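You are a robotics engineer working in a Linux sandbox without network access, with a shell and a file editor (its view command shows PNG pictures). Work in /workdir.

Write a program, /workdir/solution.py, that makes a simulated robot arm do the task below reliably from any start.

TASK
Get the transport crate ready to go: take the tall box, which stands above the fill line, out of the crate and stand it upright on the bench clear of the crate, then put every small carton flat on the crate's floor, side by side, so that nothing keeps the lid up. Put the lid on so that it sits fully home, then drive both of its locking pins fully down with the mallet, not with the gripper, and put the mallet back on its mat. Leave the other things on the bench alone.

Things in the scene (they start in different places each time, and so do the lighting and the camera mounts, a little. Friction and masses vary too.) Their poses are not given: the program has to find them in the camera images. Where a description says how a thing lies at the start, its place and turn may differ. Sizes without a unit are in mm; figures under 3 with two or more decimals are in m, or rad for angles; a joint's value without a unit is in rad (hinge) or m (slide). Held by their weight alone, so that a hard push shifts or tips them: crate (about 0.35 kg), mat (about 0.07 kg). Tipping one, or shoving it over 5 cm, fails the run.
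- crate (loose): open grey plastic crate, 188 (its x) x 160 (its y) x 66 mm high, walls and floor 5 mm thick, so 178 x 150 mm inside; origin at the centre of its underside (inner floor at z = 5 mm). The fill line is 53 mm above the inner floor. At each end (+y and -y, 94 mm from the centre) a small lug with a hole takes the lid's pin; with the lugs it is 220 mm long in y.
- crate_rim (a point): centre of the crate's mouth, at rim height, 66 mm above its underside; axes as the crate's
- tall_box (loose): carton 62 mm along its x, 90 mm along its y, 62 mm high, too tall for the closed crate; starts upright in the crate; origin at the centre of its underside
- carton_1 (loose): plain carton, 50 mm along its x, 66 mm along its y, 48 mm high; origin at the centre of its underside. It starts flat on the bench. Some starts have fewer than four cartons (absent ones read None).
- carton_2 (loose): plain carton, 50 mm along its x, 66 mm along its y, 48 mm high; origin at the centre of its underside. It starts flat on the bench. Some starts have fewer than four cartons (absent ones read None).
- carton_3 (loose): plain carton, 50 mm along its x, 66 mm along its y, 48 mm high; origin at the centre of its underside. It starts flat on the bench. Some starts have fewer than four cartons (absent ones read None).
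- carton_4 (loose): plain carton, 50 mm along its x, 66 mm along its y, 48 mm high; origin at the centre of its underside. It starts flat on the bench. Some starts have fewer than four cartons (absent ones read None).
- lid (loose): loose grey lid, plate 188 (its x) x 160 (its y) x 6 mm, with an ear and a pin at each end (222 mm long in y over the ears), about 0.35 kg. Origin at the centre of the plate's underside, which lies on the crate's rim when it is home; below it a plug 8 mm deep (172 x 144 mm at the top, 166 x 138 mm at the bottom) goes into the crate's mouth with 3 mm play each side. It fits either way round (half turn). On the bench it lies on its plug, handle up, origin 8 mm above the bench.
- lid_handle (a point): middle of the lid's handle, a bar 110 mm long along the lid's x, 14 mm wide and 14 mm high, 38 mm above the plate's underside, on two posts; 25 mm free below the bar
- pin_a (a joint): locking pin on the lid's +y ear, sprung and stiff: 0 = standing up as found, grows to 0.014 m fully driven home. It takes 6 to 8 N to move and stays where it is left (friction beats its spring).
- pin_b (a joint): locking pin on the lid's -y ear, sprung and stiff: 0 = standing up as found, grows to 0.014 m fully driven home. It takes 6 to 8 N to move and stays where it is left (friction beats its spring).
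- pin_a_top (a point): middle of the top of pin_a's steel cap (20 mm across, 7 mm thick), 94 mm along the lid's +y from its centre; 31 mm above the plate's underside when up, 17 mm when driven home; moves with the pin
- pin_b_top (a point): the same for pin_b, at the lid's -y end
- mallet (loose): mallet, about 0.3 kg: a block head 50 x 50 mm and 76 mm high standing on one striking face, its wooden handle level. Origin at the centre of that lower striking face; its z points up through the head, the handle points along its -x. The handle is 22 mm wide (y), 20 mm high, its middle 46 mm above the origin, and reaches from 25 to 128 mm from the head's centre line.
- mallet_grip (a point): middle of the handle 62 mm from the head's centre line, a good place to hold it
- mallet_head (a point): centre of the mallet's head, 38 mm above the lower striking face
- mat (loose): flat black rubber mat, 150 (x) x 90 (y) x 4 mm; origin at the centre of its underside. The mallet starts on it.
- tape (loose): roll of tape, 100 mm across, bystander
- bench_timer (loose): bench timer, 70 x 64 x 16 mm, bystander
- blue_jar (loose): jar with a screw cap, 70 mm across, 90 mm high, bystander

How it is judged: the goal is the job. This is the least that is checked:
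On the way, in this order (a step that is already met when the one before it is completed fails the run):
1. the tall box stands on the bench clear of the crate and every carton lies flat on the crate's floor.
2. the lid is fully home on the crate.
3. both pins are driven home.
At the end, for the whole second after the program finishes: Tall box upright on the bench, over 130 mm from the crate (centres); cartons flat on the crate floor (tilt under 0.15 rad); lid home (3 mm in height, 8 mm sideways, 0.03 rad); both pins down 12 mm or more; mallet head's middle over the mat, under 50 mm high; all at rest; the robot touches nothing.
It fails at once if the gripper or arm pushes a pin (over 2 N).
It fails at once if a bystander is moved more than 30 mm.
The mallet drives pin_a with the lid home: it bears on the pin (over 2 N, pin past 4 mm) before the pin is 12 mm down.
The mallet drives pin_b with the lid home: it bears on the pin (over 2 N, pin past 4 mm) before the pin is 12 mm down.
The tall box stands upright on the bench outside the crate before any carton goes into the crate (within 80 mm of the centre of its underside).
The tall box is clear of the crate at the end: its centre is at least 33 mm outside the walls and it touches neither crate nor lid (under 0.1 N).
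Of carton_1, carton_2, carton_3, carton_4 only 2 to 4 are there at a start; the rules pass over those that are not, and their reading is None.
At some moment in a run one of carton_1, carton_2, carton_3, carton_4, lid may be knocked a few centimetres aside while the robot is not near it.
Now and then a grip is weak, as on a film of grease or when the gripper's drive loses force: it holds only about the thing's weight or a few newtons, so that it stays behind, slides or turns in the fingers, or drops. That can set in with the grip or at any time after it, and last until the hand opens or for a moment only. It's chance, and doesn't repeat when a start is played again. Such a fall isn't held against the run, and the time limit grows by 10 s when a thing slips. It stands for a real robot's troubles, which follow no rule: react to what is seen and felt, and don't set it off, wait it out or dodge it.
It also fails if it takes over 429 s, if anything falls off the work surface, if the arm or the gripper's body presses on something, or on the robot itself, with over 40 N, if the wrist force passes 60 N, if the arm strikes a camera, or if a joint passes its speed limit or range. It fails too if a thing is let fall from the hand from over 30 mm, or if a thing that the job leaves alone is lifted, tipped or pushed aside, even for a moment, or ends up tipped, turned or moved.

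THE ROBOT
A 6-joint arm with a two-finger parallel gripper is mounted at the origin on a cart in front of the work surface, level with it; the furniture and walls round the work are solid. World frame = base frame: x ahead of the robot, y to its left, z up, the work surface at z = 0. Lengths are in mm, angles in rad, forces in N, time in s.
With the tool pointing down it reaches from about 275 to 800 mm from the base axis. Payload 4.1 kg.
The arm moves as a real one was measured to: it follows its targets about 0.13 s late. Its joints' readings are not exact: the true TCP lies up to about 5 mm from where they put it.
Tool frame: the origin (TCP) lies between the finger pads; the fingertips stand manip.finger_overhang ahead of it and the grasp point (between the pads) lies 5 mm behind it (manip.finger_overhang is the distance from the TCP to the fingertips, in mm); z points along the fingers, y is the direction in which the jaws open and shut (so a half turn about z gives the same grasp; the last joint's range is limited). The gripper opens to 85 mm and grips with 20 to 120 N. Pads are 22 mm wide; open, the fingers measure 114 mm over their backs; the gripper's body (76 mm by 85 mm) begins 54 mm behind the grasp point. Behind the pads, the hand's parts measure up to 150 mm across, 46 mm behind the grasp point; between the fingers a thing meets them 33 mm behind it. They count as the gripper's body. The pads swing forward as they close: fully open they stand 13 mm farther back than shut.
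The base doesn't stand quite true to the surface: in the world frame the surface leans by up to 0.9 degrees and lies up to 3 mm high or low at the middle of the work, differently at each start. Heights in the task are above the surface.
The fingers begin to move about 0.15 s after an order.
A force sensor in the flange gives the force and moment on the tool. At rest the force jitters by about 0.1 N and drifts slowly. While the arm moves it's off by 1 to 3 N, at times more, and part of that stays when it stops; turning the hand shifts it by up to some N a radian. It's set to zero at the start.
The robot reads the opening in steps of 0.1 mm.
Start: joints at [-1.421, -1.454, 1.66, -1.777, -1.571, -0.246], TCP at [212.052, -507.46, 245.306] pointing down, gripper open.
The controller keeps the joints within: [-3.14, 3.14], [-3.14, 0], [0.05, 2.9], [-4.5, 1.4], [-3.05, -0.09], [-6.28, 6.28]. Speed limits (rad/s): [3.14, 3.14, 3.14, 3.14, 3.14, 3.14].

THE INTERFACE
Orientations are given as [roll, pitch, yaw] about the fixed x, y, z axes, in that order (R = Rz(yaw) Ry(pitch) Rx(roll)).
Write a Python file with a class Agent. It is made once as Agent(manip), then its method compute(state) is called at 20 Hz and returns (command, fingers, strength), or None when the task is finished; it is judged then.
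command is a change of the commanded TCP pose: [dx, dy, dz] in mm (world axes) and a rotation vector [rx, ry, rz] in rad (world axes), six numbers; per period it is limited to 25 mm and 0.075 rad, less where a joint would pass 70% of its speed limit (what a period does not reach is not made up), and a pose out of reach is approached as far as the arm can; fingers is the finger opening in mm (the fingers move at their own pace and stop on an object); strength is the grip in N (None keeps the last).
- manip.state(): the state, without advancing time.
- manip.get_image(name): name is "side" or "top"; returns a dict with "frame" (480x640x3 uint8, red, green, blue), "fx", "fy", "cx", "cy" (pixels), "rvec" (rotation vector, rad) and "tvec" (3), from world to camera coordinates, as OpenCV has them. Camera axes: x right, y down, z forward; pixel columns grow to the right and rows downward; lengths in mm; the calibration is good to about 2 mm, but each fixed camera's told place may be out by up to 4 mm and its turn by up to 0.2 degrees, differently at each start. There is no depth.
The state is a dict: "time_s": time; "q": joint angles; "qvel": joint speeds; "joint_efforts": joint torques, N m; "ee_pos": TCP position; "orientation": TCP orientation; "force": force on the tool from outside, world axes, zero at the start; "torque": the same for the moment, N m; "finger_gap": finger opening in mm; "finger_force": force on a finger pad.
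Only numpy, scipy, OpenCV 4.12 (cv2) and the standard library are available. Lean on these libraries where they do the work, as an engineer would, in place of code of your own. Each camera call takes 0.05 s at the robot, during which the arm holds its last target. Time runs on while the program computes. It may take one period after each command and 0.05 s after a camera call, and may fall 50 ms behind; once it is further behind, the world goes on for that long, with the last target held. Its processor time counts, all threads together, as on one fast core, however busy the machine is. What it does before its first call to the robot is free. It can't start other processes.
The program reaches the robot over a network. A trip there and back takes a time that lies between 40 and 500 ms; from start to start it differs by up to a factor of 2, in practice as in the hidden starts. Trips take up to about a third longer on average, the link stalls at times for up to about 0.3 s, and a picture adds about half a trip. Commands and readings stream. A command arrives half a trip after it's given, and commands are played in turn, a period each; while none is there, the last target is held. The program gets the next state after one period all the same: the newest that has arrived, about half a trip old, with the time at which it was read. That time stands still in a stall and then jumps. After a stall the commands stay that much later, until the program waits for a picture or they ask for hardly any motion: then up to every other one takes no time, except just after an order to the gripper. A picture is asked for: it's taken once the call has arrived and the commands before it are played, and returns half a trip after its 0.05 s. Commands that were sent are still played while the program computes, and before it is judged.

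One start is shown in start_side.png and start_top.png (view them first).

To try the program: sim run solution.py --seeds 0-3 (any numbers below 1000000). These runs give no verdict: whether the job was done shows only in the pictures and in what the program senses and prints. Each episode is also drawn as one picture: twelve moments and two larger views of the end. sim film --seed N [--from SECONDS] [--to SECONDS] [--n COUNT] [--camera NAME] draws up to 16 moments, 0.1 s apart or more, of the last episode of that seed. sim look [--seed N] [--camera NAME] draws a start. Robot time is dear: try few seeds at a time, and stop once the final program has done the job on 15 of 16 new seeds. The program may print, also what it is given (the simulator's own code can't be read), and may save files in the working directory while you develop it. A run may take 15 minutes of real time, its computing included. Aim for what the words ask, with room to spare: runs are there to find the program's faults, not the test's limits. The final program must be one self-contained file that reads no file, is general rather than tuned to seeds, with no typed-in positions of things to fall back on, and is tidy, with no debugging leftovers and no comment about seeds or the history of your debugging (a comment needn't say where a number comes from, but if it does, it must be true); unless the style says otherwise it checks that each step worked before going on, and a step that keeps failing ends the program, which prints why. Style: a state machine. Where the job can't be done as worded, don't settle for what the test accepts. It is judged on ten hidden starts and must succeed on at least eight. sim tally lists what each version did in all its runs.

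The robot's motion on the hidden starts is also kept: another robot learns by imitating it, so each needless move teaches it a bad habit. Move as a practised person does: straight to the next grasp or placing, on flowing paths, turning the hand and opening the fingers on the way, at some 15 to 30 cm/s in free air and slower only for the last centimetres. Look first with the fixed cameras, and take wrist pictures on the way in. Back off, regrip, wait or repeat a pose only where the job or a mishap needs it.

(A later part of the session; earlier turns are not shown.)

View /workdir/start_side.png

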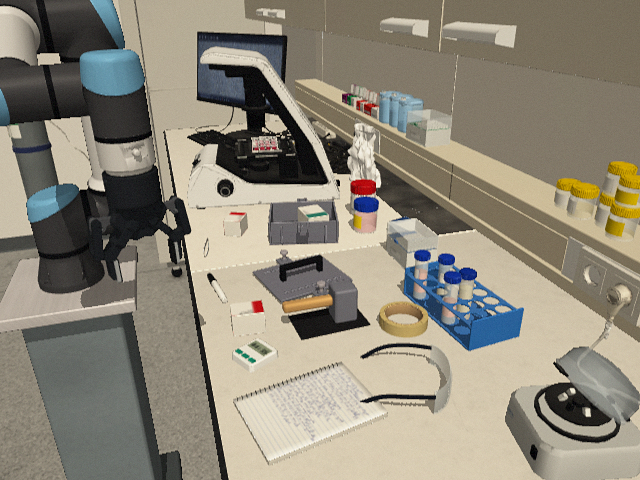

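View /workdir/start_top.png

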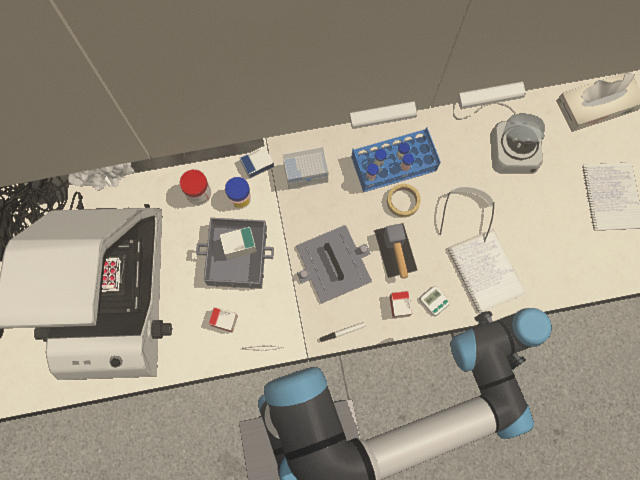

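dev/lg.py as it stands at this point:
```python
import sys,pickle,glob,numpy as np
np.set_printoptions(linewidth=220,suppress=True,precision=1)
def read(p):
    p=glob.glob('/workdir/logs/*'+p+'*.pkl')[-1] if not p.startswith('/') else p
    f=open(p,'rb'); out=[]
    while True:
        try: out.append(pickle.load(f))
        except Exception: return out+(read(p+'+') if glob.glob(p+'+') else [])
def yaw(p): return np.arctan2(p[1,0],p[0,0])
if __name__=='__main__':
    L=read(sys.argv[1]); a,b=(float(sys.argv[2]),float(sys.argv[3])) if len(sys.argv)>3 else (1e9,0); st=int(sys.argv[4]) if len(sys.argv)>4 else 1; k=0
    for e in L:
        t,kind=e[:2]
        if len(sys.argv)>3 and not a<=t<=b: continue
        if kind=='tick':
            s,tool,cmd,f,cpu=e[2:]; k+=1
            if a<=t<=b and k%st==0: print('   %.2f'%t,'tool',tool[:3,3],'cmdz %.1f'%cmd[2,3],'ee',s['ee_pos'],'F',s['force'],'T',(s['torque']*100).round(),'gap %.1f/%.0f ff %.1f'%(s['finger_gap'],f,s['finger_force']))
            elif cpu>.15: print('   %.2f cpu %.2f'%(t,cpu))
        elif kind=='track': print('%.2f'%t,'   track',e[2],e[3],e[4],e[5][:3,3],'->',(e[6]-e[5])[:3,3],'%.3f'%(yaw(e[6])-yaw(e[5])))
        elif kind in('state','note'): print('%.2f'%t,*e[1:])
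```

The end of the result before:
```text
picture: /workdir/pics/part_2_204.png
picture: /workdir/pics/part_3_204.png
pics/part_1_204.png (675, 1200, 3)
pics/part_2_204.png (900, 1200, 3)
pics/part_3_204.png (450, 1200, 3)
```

```bash
cd /workdir && python3 -c "
import cv2,numpy as np
a=cv2.imread('pics/part_2_204.png'); b=cv2.imread('pics/part_3_204.png')
F=[b[:450,:600],a[:450,:600],a[:450,600:],b[:450,600:],a[450:,:600],a[450:,600:]]
C=[cv2.resize(f[160:330,160:400],None,fx=2.6,fy=2.6,interpolation=cv2.INTER_CUBIC) for f in F]
cv2.imwrite('pics/h.png',np.vstack([np.hstack(C[:3]),np.hstack(C[3:])]))"
```

View /workdir/pics/h.png

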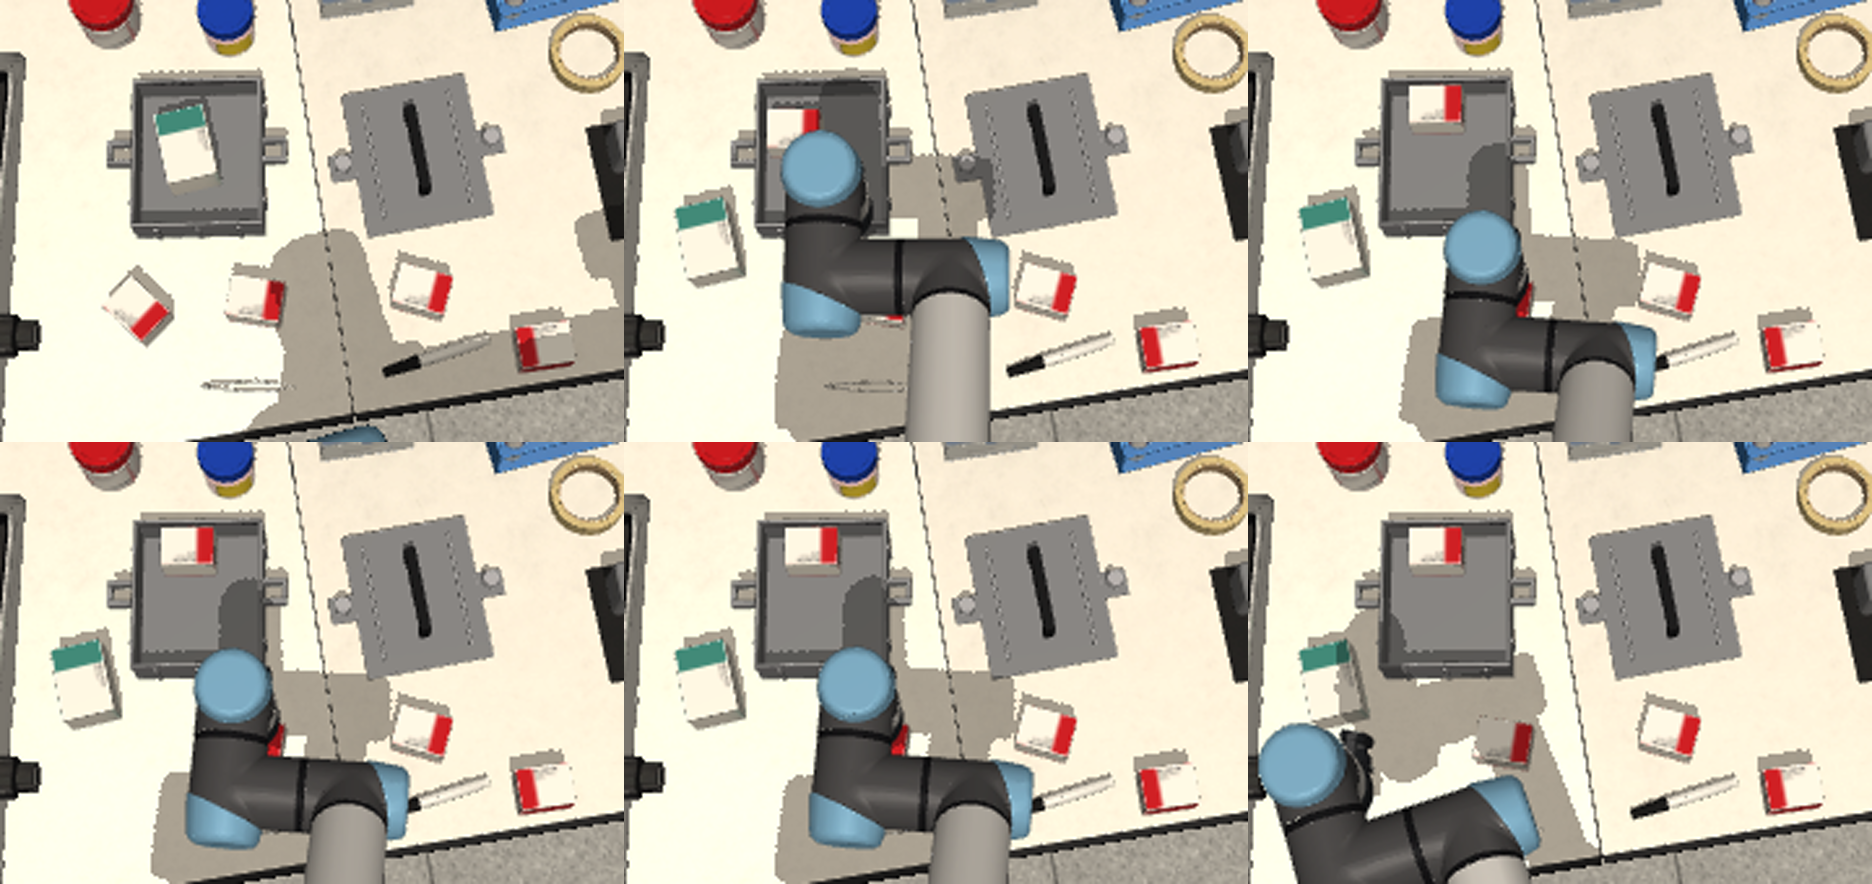

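```bash
cd /workdir && md5sum solution.py && sim run solution.py --seeds 400-403 2>&1 | tail -50; sim tally | tail -1
cat > dev/ends.py <<'EOF'
import cv2,numpy as np,sys,glob,os
I=[]
for s in sys.argv[1:]:
    f=max(glob.glob('/workdir/pics/film_*_%s.png'%s),key=os.path.getmtime); im=cv2.imread(f)[675:]
    im=np.hstack([im[90:370,110:530],im[110:390,740:1120]]); cv2.putText(im,s,(3,22),0,.8,(0,0,255),2); I.append(im)
if len(I)%2: I.append(I[0]*0)
cv2.imwrite('/workdir/pics/h.png',cv2.resize(np.vstack([np.hstack(I[k:k+2]) for k in range(0,len(I),2)]),None,fx=1.2,fy=1.2,interpolation=cv2.INTER_CUBIC))
EOF
python3 dev/ends.py 400 401 402 403
```

View /workdir/pics/h.png

```text
58ed0b8bd9bfc46627fcfd3d16a16b43  solution.py
seed 400: ran (61.04 s, 2.42 s of it while the program computed)
  peaks (forces smoothed over 0.04 s; joint_speed as a share of its limit): {'wrist_N': 13.84, 'joint_speed': 0.41}
  printed:
    59.5 s, the crate is packed, closed and locked, and the mallet is on its mat
seed 401: ran (71.92 s, 2.65 s of it while the program computed)
  peaks (forces smoothed over 0.04 s; joint_speed as a share of its limit): {'wrist_N': 12.68, 'joint_speed': 0.44}
  printed:
    9.6 s, CARRY: the tall box slipped out of the fingers
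    70.2 s, the crate is packed, closed and locked, and the mallet is on its mat
seed 402: ran (52.8 s, 2.37 s of it while the program computed)
  peaks (forces smoothed over 0.04 s; joint_speed as a share of its limit): {'wrist_N': 12.27, 'joint_speed': 0.39}
  printed:
    51.3 s, the crate is packed, closed and locked, and the mallet is on its mat
seed 403: ran (61.41 s, 1.35 s of it while the program computed)
  peaks (forces smoothed over 0.04 s; joint_speed as a share of its limit): {'wrist_N': 12.4, 'joint_speed': 0.43}
  printed:
    60.0 s, the crate is packed, closed and locked, and the mallet is on its mat
seed 400 drawn, picture: /workdir/pics/film_136_400.png
seed 401 drawn, picture: /workdir/pics/film_136_401.png
seed 402 drawn, picture: /workdir/pics/film_136_402.png
seed 403 drawn, picture: /workdir/pics/film_136_403.png
4 run
version 19, solution.py as it stands: 4 runs, on seeds 400-403; peak wrist force 14 N, highest fall 1 mm, largest shift of a thing to be left alone 0 mm
```

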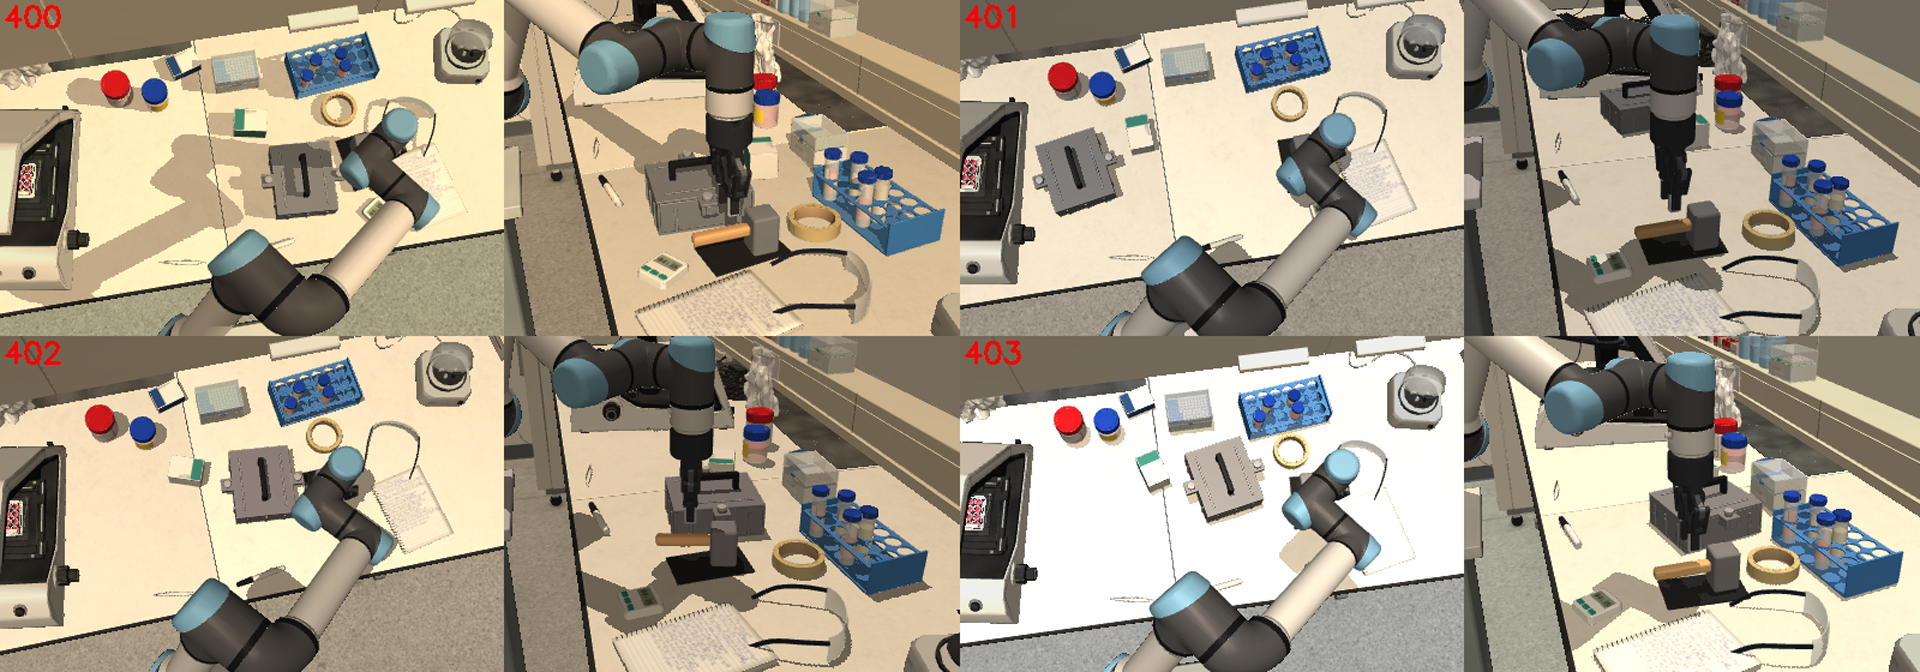

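```bash
cd /workdir && sim run solution.py --seeds 404-407 2>&1 | grep -v drawn; sim tally | tail -1; python3 dev/ends.py 404 405 406 407
```

View /workdir/pics/h.png

```text
seed 404: ran (57.33 s, 1.51 s of it while the program computed)
  peaks (forces smoothed over 0.04 s; joint_speed as a share of its limit): {'wrist_N': 12.77, 'joint_speed': 0.49}
  printed:
    55.9 s, the crate is packed, closed and locked, and the mallet is on its mat
seed 405: ran (60.31 s, 2.11 s of it while the program computed)
  peaks (forces smoothed over 0.04 s; joint_speed as a share of its limit): {'wrist_N': 12.05, 'joint_speed': 0.47}
  printed:
    58.8 s, the crate is packed, closed and locked, and the mallet is on its mat
seed 406: ran (66.63 s, 1.51 s of it while the program computed)
  peaks (forces smoothed over 0.04 s; joint_speed as a share of its limit): {'wrist_N': 12.22, 'joint_speed': 0.47}
  printed:
    65.1 s, the crate is packed, closed and locked, and the mallet is on its mat
seed 407: ran (73.45 s, 1.69 s of it while the program computed)
  peaks (forces smoothed over 0.04 s; joint_speed as a share of its limit): {'wrist_N': 12.65, 'joint_speed': 0.37}
  printed:
    49.3 s, DRIVE_PIN: the mallet slipped out of the fingers
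    72.0 s, the crate is packed, closed and locked, and the mallet is on its mat
4 run
version 19, solution.py as it stands: 8 runs, on seeds 400-407; peak wrist force 14 N, highest fall 1 mm, largest shift of a thing to be left alone 0 mm
```

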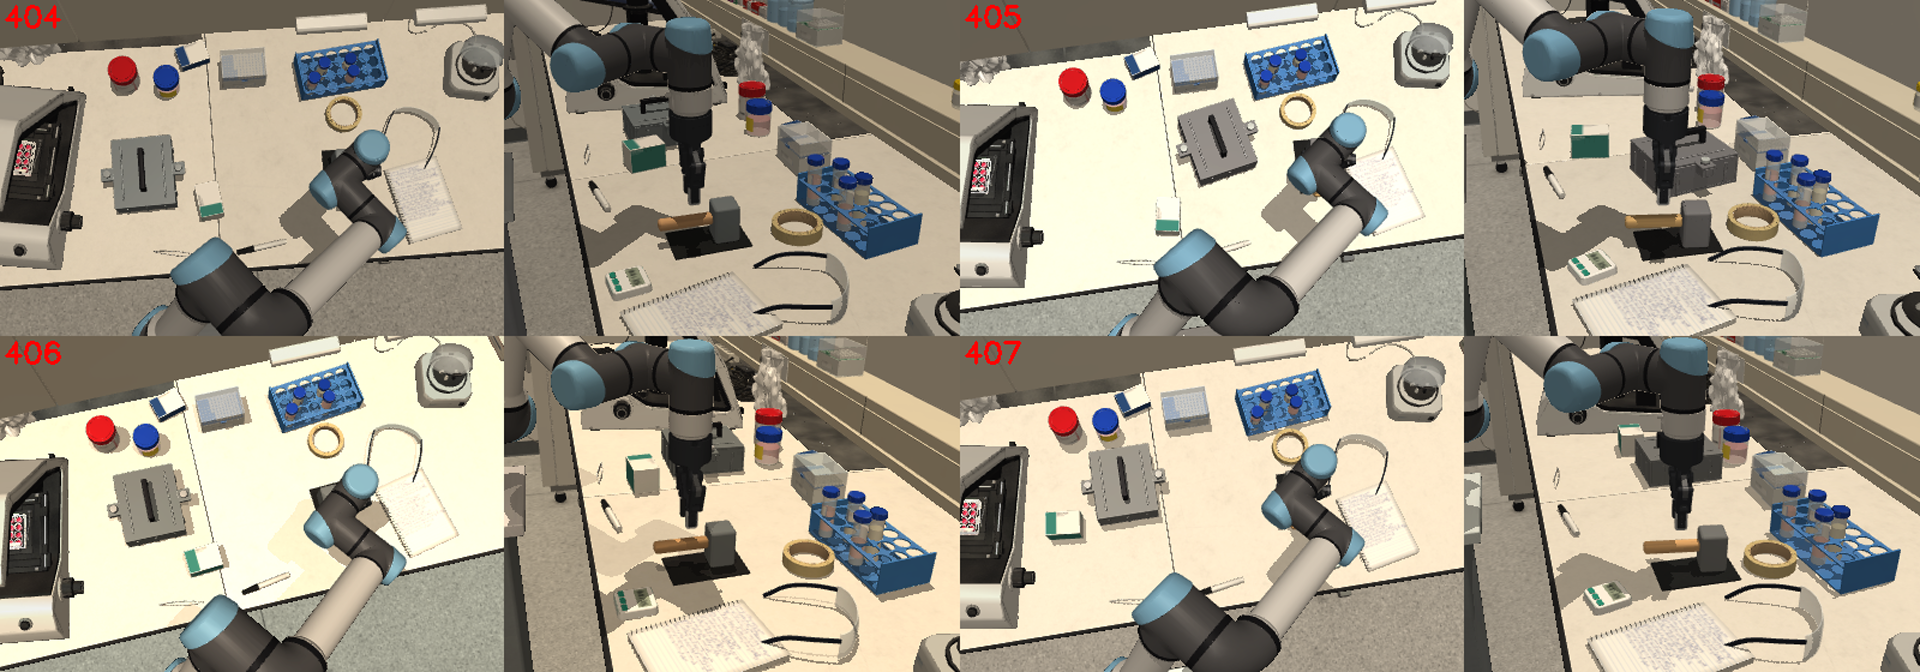

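```bash
cd /workdir && sim run solution.py --seeds 408-411 2>&1 | grep -v drawn; sim tally | tail -1; python3 dev/ends.py 408 409 410 411
```

View /workdir/pics/h.png

```text
seed 408: ran (100.28 s, 3.45 s of it while the program computed)
  peaks (forces smoothed over 0.04 s; joint_speed as a share of its limit): {'wrist_N': 57.28, 'joint_speed': 0.48}
  printed:
    35.3 s, the carton has shifted in the fingers
    37.8 s, the carton has shifted in the fingers
    38.6 s, APPROACH: the hand met something
    47.5 s, CARRY: the carton slipped out of the fingers
    98.6 s, the crate is packed, closed and locked, and the mallet is on its mat
seed 409: ran (74.81 s, 2.02 s of it while the program computed)
  peaks (forces smoothed over 0.04 s; joint_speed as a share of its limit): {'wrist_N': 11.32, 'joint_speed': 0.45}
  printed:
    42.1 s, CARRY: the lid slipped out of the fingers
    73.4 s, the crate is packed, closed and locked, and the mallet is on its mat
seed 410: ran (53.93 s, 1.61 s of it while the program computed)
  peaks (forces smoothed over 0.04 s; joint_speed as a share of its limit): {'wrist_N': 11.42, 'joint_speed': 0.42}
  printed:
    52.5 s, the crate is packed, closed and locked, and the mallet is on its mat
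seed 411: ran (68.93 s, 2.59 s of it while the program computed)
  peaks (forces smoothed over 0.04 s; joint_speed as a share of its limit): {'wrist_N': 11.46, 'joint_speed': 0.47}
  printed:
    46.0 s, DRIVE_PIN: the mallet slipped out of the fingers
    67.4 s, the crate is packed, closed and locked, and the mallet is on its mat
4 run
version 19, solution.py as it stands: 12 runs, on seeds 400-411; peak wrist force 57 N, highest fall 4 mm, largest shift of a thing to be left alone 0 mm
```

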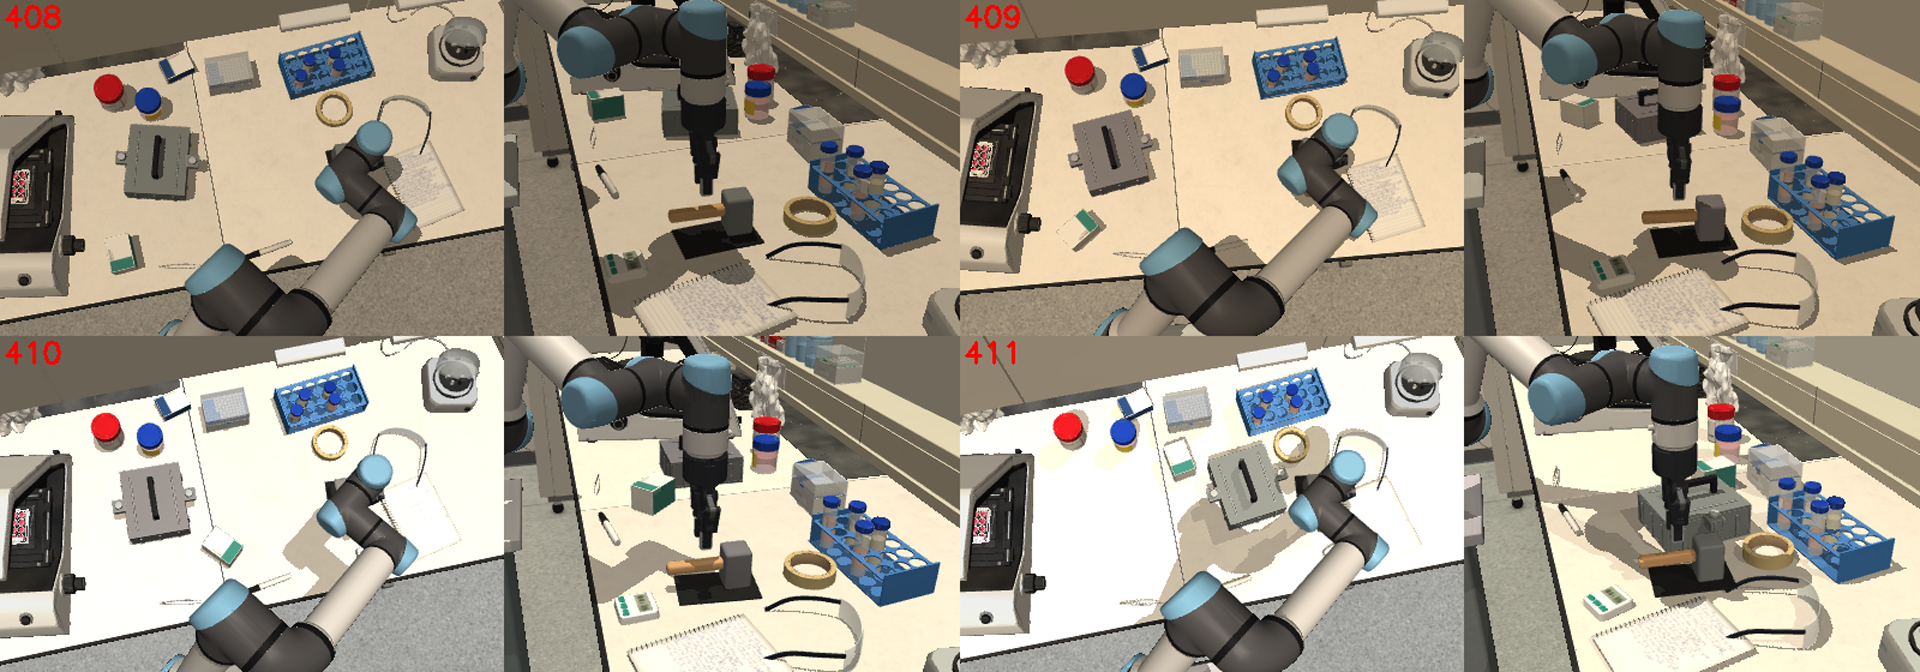

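```bash
cd /workdir && sim film --seed 408 --from 34.5 --to 37 --n 4 --camera side;  sim film --seed 408 --from 37.5 --to 38.7 --n 4 --camera side; sim film --seed 408 --from 39 --to 42 --n 4 --camera side; python3 -c "
import cv2,numpy as np,glob,os
R=[]
for f in sorted(glob.glob('pics/part_*_408.png'),key=os.path.getmtime):
    a=cv2.imread(f); F=[a[:450,:600],a[:450,600:],a[450:,:600],a[450:,600:]]
    C=[cv2.resize(f[130:260,235:355],None,fx=3.8,fy=3.8,interpolation=cv2.INTER_CUBIC) for f in F]
    for c,f in zip(C,F): c[:14,:80]=f[:14,:80]
    R.append(np.hstack(C))
cv2.imwrite('pics/h.png',np.vstack(R))"
```

View /workdir/pics/h.png

```text
picture: /workdir/pics/part_4_408.png
picture: /workdir/pics/part_5_408.png
picture: /workdir/pics/part_6_408.png
```

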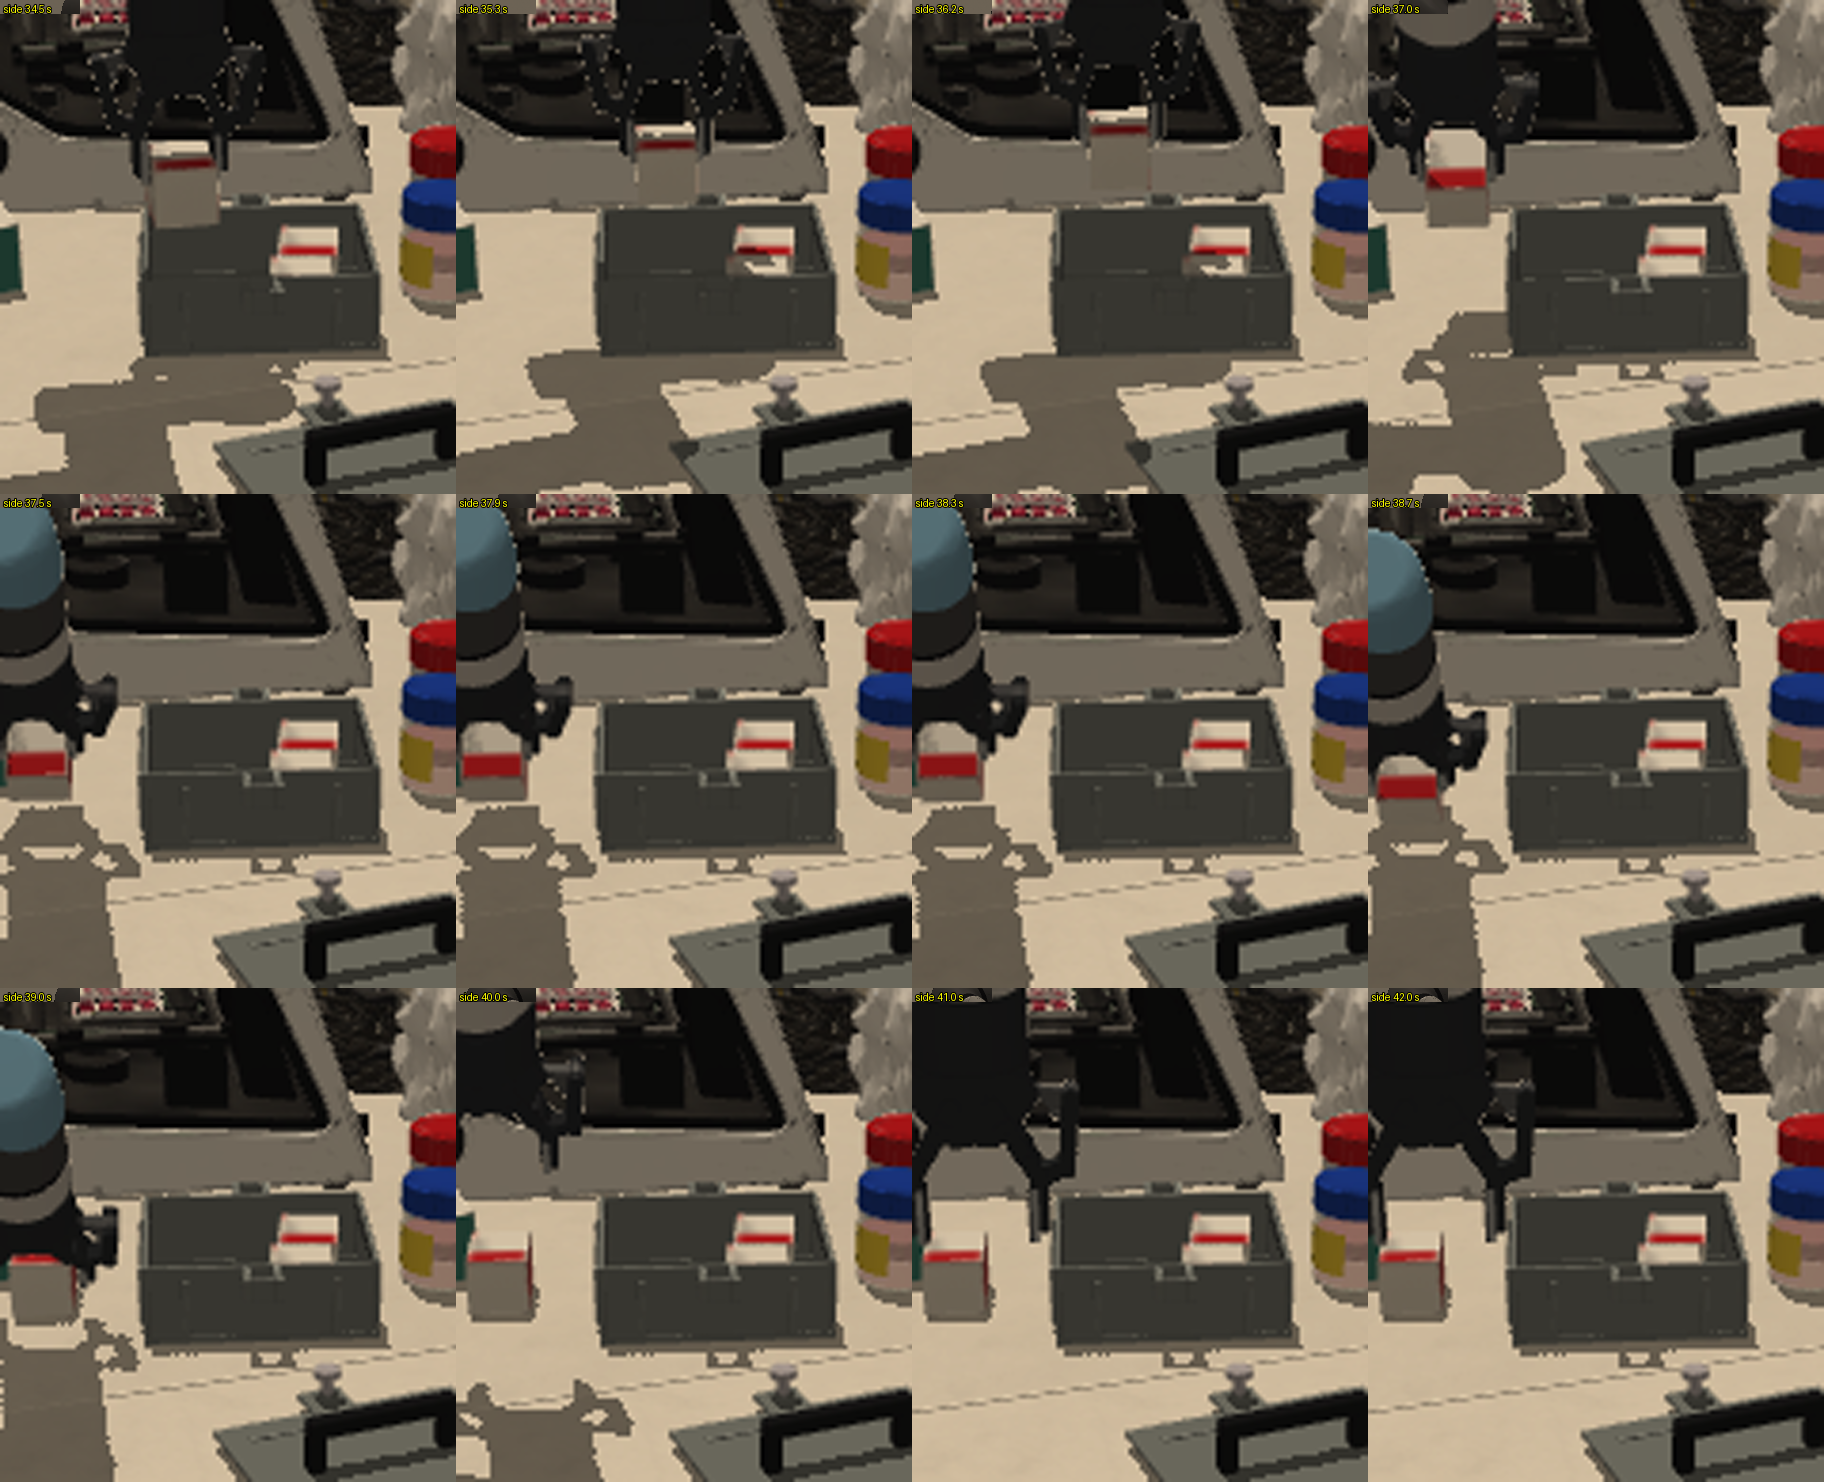

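```bash
cd /workdir && sim run dev/logged.py --seeds 408 2>&1 | grep -v drawn; cat dev/t_inh.py dev/wrap.py dev/replay.py; ls logs | wc -l
```

```text
seed 408: ran (107.89 s, 3.19 s of it while the program computed)
  peaks (forces smoothed over 0.04 s; joint_speed as a share of its limit): {'wrist_N': 18.92, 'joint_speed': 0.48}
  printed:
    log /workdir/logs/1799227848_779.pkl
    35.0 s, CARRY: the carton is not where it was
    40.6 s, the carton has shifted in the fingers
    43.1 s, the carton has shifted in the fingers
    45.6 s, the carton has shifted in the fingers
    52.1 s, GRASP: something that was done has come undone
    106.4 s, the crate is packed, closed and locked, and the mallet is on its mat
1 run
from replay import *
from multiprocessing import Pool
np.set_printoptions(precision=1)
def one(p):
    out=[]; ims=[]
    for t,st,V,things,job,cal,tool in looks(p):
        if job and job[2] and V[-1].name=='side':
            sc=scene_of(things,cal); th=min((x for x in things if x.shape.name==job[0]),key=lambda x:np.linalg.norm(x.pose-tool@np.linalg.inv(job[1])))
            t0=time.process_time(); r=sc.pose_in_hand(th,tool,V[-1]); t0=time.process_time()-t0
            ch=None if r is None else apply(r,th.shape.outline)-th.outline
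            if r is None or ch[:,2].min()<-2.5 or np.abs(ch).max()>5:
                out.append('%s %.1f %s %s %.2fs'%(p,t,job[0],None if r is None else (ch.mean(0),round(angle_between(r,th.pose),2)),t0))
                if r is not None: th.pose=r
                ims.append(draw(V[-1],things,th.middle,(50,40),3,only=[th]))
    return out,ims
if __name__=='__main__':
    R=Pool(4).map(one,sys.argv[1:] if 0 else '117_67 117_108 799_766 799_36 262_490 262_862 659_11 675_611 391_938 465_752 466_596 864_92 676_51 262_270 465_469 675_184'.split())
    for o,_ in R: print(*o,sep='\n') if o else 0
    save('h',grid(sum((i for _,i in R),[]),6))


import pickle as _pk, time as _tm
_Base = Agent
_last = []
_refine = refine
def refine(*a, **k):
    f = _refine(*a, **k); _last.append(f); return f
class _M:
    def __init__(s, m, a): s.m = m; s.a = a; s.finger_overhang = m.finger_overhang
    def state(s): return s.m.state()
    def get_image(s, n):
        im = s.m.get_image(n)
        d = dict(im); d['frame'] = cv2.imencode('.png', im['frame'], [cv2.IMWRITE_PNG_COMPRESSION, 0])[1] if 0 else im['frame']
        s.a.put('img', n, d, s.m.state())
        return im
class Agent(_Base):
    def __init__(self, manip):
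        self.f = None
        super().__init__(_M(manip, self))
        tr = Scene.track
        cf = Scene.confirm
        def confirm(sc, thing, side, *a, **k):
            _last.clear(); cf(sc, thing, side, *a, **k)
            self.put('track', 'CONFIRM ' + thing.shape.name, [], ('LOST' if thing.lost else 'ok') + ' ' + ' '.join('%.2f/%.0f' % (f.score, f.expected) for f in _last), thing.pose, thing.pose)
        Scene.confirm = confirm
        def track(sc, thing, top, side=None, *a, **k):
            p = thing.pose; views = [top, side] if side else [top]
            _last.clear(); r = tr(sc, thing, top, side, *a, **k)
            self.put('track', thing.shape.name, [v.name for v in views], ('LOST' if thing.lost else 'ok') + ' ' + ' '.join('%.2f/%.0f' % (f.score, f.expected) for f in _last), p, thing.pose)
            return r
        Scene.track = track
        ph = Scene.pose_in_hand
        def pih(sc, thing, tool, view):
            _last.clear(); r = ph(sc, thing, tool, view)
            self.put('track', 'INHAND ' + thing.shape.name, [], ('NONE ' if r is None else '') + ' '.join('%.2f/%.0f' % (f.score, f.expected) for f in _last), thing.pose, thing.pose if r is None else r)
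            return r
        Scene.pose_in_hand = pih
        for st in State:
            n = st.name.lower()
            if hasattr(self, n): setattr(self, n, self._w(n, getattr(self, n)))
    def _w(self, n, fn):
        def g(*a):
            self.put('state', n, self.job and self.job.thing.shape.name)
            return fn(*a)
        return g
    def put(self, *a):
        if self.f is None:
            name = '/workdir/logs/%d_%d.pkl' % (_tm.time(), np.random.default_rng().integers(1000)); print('log', name)
            self.f = open(name, 'wb')
        if self.f.tell() > 6e7: self.f = open(self.f.name + '+', 'wb')
        _pk.dump((self.reading['time_s'], *a), self.f); self.f.flush()
    def report(self, m):
        self.put('note', m); super().report(m)
    def look(self, *names):
        v = super().look(*names)
        self.put('scene', self.scene.calibration.errors, [(t.shape.name, t.pose, t.evidence, t.lost) for t in self.scene.things()], self.job and (self.job.thing.shape.name, self.job.grasp, self.holding))
        return v
    def compute(self, s):
        t = _tm.process_time()
        r = super().compute(s)
        self.put('tick', s, self.tool, self.command, self.fingers, _tm.process_time() - t)
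        return r
from lg import read,glob,np
from common import save
import time
exec(open('/workdir/solution.py').read())
SH={s.name:s for s in (CRATE,LID,CARTON,TALL_BOX,MAT,MALLET)}
def looks(p):
    """yield (time, state, views, things, job, cal) for each look in a log"""
    L=read(p); cal=Calibration(); imgs=[]; st=None; bd={}; sc0=Scene()
    for e in L:
        if e[1]=='state': st=e[2]
        if e[1]=='img': imgs.append(e); cal.tell(e[2],e[3])
        if e[1]=='scene':
            cal.errors=e[2]; s=imgs[-1][4]; fr=cal.frames(s['q'])
            V=[View(i[2],i[3]["frame"],cal.camera(i[2]),arm_solid(fr,s["finger_gap"]),bd.get(i[2])) for i in imgs]; imgs=[]
            if not bd:
                sc0.calibration=Calibration(); sc0.calibration.told=cal.told; sc0.calibration.errors=e[2]; sc0.discover(*V); bd=sc0.backdrops; looks.sc0=sc0
            yield e[0],st,V,[Thing(SH[x[0]],*x[1:]) for x in e[3]],e[4],cal,fr[-1]
def draw(view,things,centre,half=(50,50),k=4,only=None):
    u,v=view.camera.project(centre).astype(int); a,b,c,e=v-half[1],v+half[1],u-half[0],u+half[0]
    im=cv2.resize(np.clip(np.pad(view.rgb,((200,200),(200,200),(0,0)))[a+200:b+200,c+200:e+200]*225,0,255).astype(np.uint8),None,fx=k,fy=k,interpolation=0)
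    for t in only or things:
        E=Edges(view,t.shape,t.pose,[o for o in things if o is not t])
        if len(E.points)==0: continue
        p,n=E.in_picture(t.pose); off,w,_=E.measure(t.pose,1.5)
        for pp,o,ww in zip(p,off,w):
            cv2.circle(im,tuple(np.round((pp-[c,a]+.5)*k-.5).astype(int)),1,(0,255,0) if ww>.05 and abs(o)<.8 else (255,0,255),-1)
    return im
def grid(ims,n):
    ims=ims+[ims[0]*0]*(-len(ims)%n)
    return np.vstack([np.hstack(ims[j:j+n]) for j in range(0,len(ims),n)])

def scene_of(things,cal):
    import copy
    sc=copy.copy(looks.sc0); sc.calibration=cal
    sc.crate,sc.box,sc.lid,sc.mat,sc.mallet=things[:5]; sc.cartons=things[5:]
    return sc
44
```

```bash
cd /workdir/dev; export OMP_NUM_THREADS=1 OPENBLAS_NUM_THREADS=1; python3 lg.py 1799227848_779 | awk '$1>30 && $1<72' | grep -v "track \(lid\|mat\|mallet\|tall\|crate\)"; cat > t_z.py <<'EOF'
from replay import *
import sys
ims=[]
for t,st,V,things,job,cal,tool in looks('1799227848_779'):
    if job and job[2] and V[-1].name=='side' and job[0]=='carton':
        sc=scene_of(things,cal); th=min((x for x in things if x.shape.name==job[0]),key=lambda x:np.linalg.norm(x.pose-tool@np.linalg.inv(job[1])))
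        a=draw(V[-1],things,th.middle,(30,30),6,only=[th]); r=sc.pose_in_hand(th,tool,V[-1]); m=th.middle
        if r is not None: th.pose=r
        b=draw(V[-1],things,m,(30,30),6,only=[th]); cv2.putText(a,'%.1f'%t,(3,20),0,.7,(0,0,255),2); ims+=[a,b]
save('h',grid(ims,4))
EOF
python3 t_z.py
```

View /workdir/pics/h.png

```text
30.70    track CONFIRM carton [] ok 0.61/72 0.62/72 0.62/71 0.61/72 [ 424.9 -131.     0. ] -> [0. 0. 0.] 0.000
31.45 state grasp carton
32.30    track carton ['top', 'side'] ok 0.96/84 0.96/83 0.97/82 [642.9  30.7   5. ] -> [-1.2 -1.3  0. ] -0.014
32.30    track carton ['top'] ok 0.94/76 [659.3 101.2   5. ] -> [0. 0. 0.] 0.000
32.30    track carton ['top'] ok 0.91/118 [ 396.6 -322.     0. ] -> [0. 0. 0.] 0.000
32.30 state carry carton
   32.30 cpu 0.16
35.04    track INHAND carton [] 0.55/49 0.56/49 [591.9 117.5  97. ] -> [ 0.   0.  -0.1] 0.000
35.04    track CONFIRM carton [] ok 0.59/12 [641.8  29.4   5. ] -> [0. 0. 0.] 0.000
35.04    track CONFIRM carton [] LOST 0.32/70 0.73/70 0.88/71 0.88/78 [659.3 101.2   5. ] -> [0. 0. 0.] 0.000
35.04 note CARRY: the carton is not where it was
35.04 state survey carton
   35.04 cpu 0.23
38.03    track INHAND carton [] 0.71/51 0.71/51 [ 540.2 -100.   141.1] -> [ 0.  -0.  -0.1] 0.000
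38.03    track carton ['top', 'side'] ok 0.97/89 0.97/91 0.97/87 [641.9  29.5   5. ] -> [ 0.3 -2.5  0. ] -0.041
38.03    track carton ['top', 'side'] ok 0.55/176 0.55/176 0.55/180 0.56/177 [ 396.7 -321.9   -0. ] -> [0. 0. 0.] 0.000
38.03    track carton ['top', 'side'] ok 0.82/147 0.96/146 0.96/145 [659.5 101.3   5. ] -> [  8.8 -12.2   0. ] -0.073
38.03 state carry carton
   38.03 cpu 0.86
40.60    track INHAND carton [] 0.54/50 0.55/50 0.82/32 0.76/19 0.55/50 [592.1 117.6  97. ] -> [ -7.  -28.9   7.7] 0.000
40.60 note the carton has shifted in the fingers
40.60    track CONFIRM carton [] ok 0.63/16 [642.3  27.    5. ] -> [0. 0. 0.] 0.000
40.60    track CONFIRM carton [] ok 0.87/71 [668.3  89.1   5. ] -> [0. 0. 0.] 0.000
40.60 state carry carton
   40.60 cpu 0.23
43.15    track INHAND carton [] 0.43/27 0.46/23 0.73/39 0.73/38 0.72/39 [440.   95.9  27.8] -> [ 5.8 24.1 13.3] 0.000
43.15 note the carton has shifted in the fingers
43.15    track CONFIRM tall box [] ok 0.67/77 [392.5 207.5   0. ] -> [0. 0. 0.] 0.000
43.15 state carry carton
   43.15 cpu 0.19
45.60    track INHAND carton [] 0.55/49 0.55/50 0.77/32 0.76/32 0.55/50 [592.2 117.6  97.1] -> [ -6.7 -27.5   7.1] 0.000
45.60 note the carton has shifted in the fingers
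45.60    track CONFIRM carton [] ok 0.62/16 [642.4  27.    5. ] -> [0. 0. 0.] 0.000
45.60    track CONFIRM carton [] ok 0.87/71 [668.4  89.1   5. ] -> [0. 0. 0.] 0.000
45.60 state set_down carton
47.01 state choose carton
47.01 state approach carton
50.50    track CONFIRM carton [] ok 0.38/26 0.41/26 0.37/24 0.39/23 [ 396.7 -322.    -0. ] -> [0. 0. 0.] 0.000
51.28 state grasp carton
52.12    track carton ['top', 'side'] ok 0.36/134 0.62/133 0.69/85 0.32/140 0.87/132 [596.7 139.1   5. ] -> [ 3.6 13.8 21.6] 0.011
52.12    track carton ['top'] ok 0.97/68 0.97/67 [642.5  46.1   5. ] -> [-3.2  0.5  0. ] 0.065
52.12    track carton ['top'] ok 0.96/73 [671.4 106.9   5. ] -> [0. 0. 0.] 0.000
52.12 note GRASP: something that was done has come undone
52.12 state let_go carton
   52.12 cpu 0.47
52.92 state survey carton
   52.92 cpu 0.19
56.27    track carton ['top', 'side'] ok 0.97/88 0.97/87 [638.8  46.5   5. ] -> [0.1 0.1 0. ] -0.004
56.27    track carton ['top', 'side'] ok 0.96/140 0.96/140 [600.  152.7  26.6] -> [0.1 0.2 0. ] 0.001
56.27    track carton ['top', 'side'] ok 0.92/152 0.93/151 [671.  106.7   5. ] -> [0. 0. 0.] 0.000
56.27    track carton ['top', 'side'] ok 0.91/181 0.92/181 [ 396.4 -322.    -0. ] -> [0.  0.4 0. ] -0.000
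56.27 state choose carton
56.27 state approach carton
   56.27 cpu 0.49
59.08    track CONFIRM carton [] ok 0.95/71 [600.1 152.9  26.6] -> [0. 0. 0.] 0.000
59.08    track CONFIRM carton [] ok 0.60/17 [638.9  46.6   5. ] -> [0. 0. 0.] 0.000
59.08    track CONFIRM carton [] ok 0.83/79 [671.  106.7   5. ] -> [0. 0. 0.] 0.000
60.00 state grasp carton
60.83    track carton ['top'] ok  [638.9  46.5   5. ] -> [0. 0. 0.] 0.000
60.83    track carton ['top'] ok 0.94/36 [671.  106.7   5. ] -> [0. 0. 0.] 0.000
60.83    track carton ['top'] ok 0.91/118 [ 396.4 -321.7   -0. ] -> [0. 0. 0.] 0.000
60.83 state carry carton
63.58    track INHAND carton [] 0.57/53 0.58/54 [567.3  71.8  97. ] -> [-0.  -0.   0.5] 0.000
63.58    track CONFIRM carton [] ok 0.89/17 [638.9  46.5   5. ] -> [0. 0. 0.] 0.000
63.58    track CONFIRM carton [] ok 0.84/79 [671.  106.7   5. ] -> [0. 0. 0.] 0.000
63.58 state set_down carton
64.97 state choose carton
64.97 state approach carton
68.31    track CONFIRM carton [] ok 0.38/28 0.41/28 0.39/23 0.41/25 [ 396.4 -321.7   -0. ] -> [0. 0. 0.] 0.000
69.04 state grasp carton
69.89    track carton ['top', 'side'] ok 0.97/88 0.97/89 [567.3  71.9   5. ] -> [-0.9  0.3  0. ] 0.002
69.89    track carton ['top'] ok 0.97/72 [638.8  46.5   5. ] -> [0. 0. 0.] 0.000
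69.89    track carton ['top'] ok 0.96/73 [671.  106.7   5. ] -> [0. 0. 0.] 0.000
69.89 state carry carton
   69.89 cpu 0.19
```

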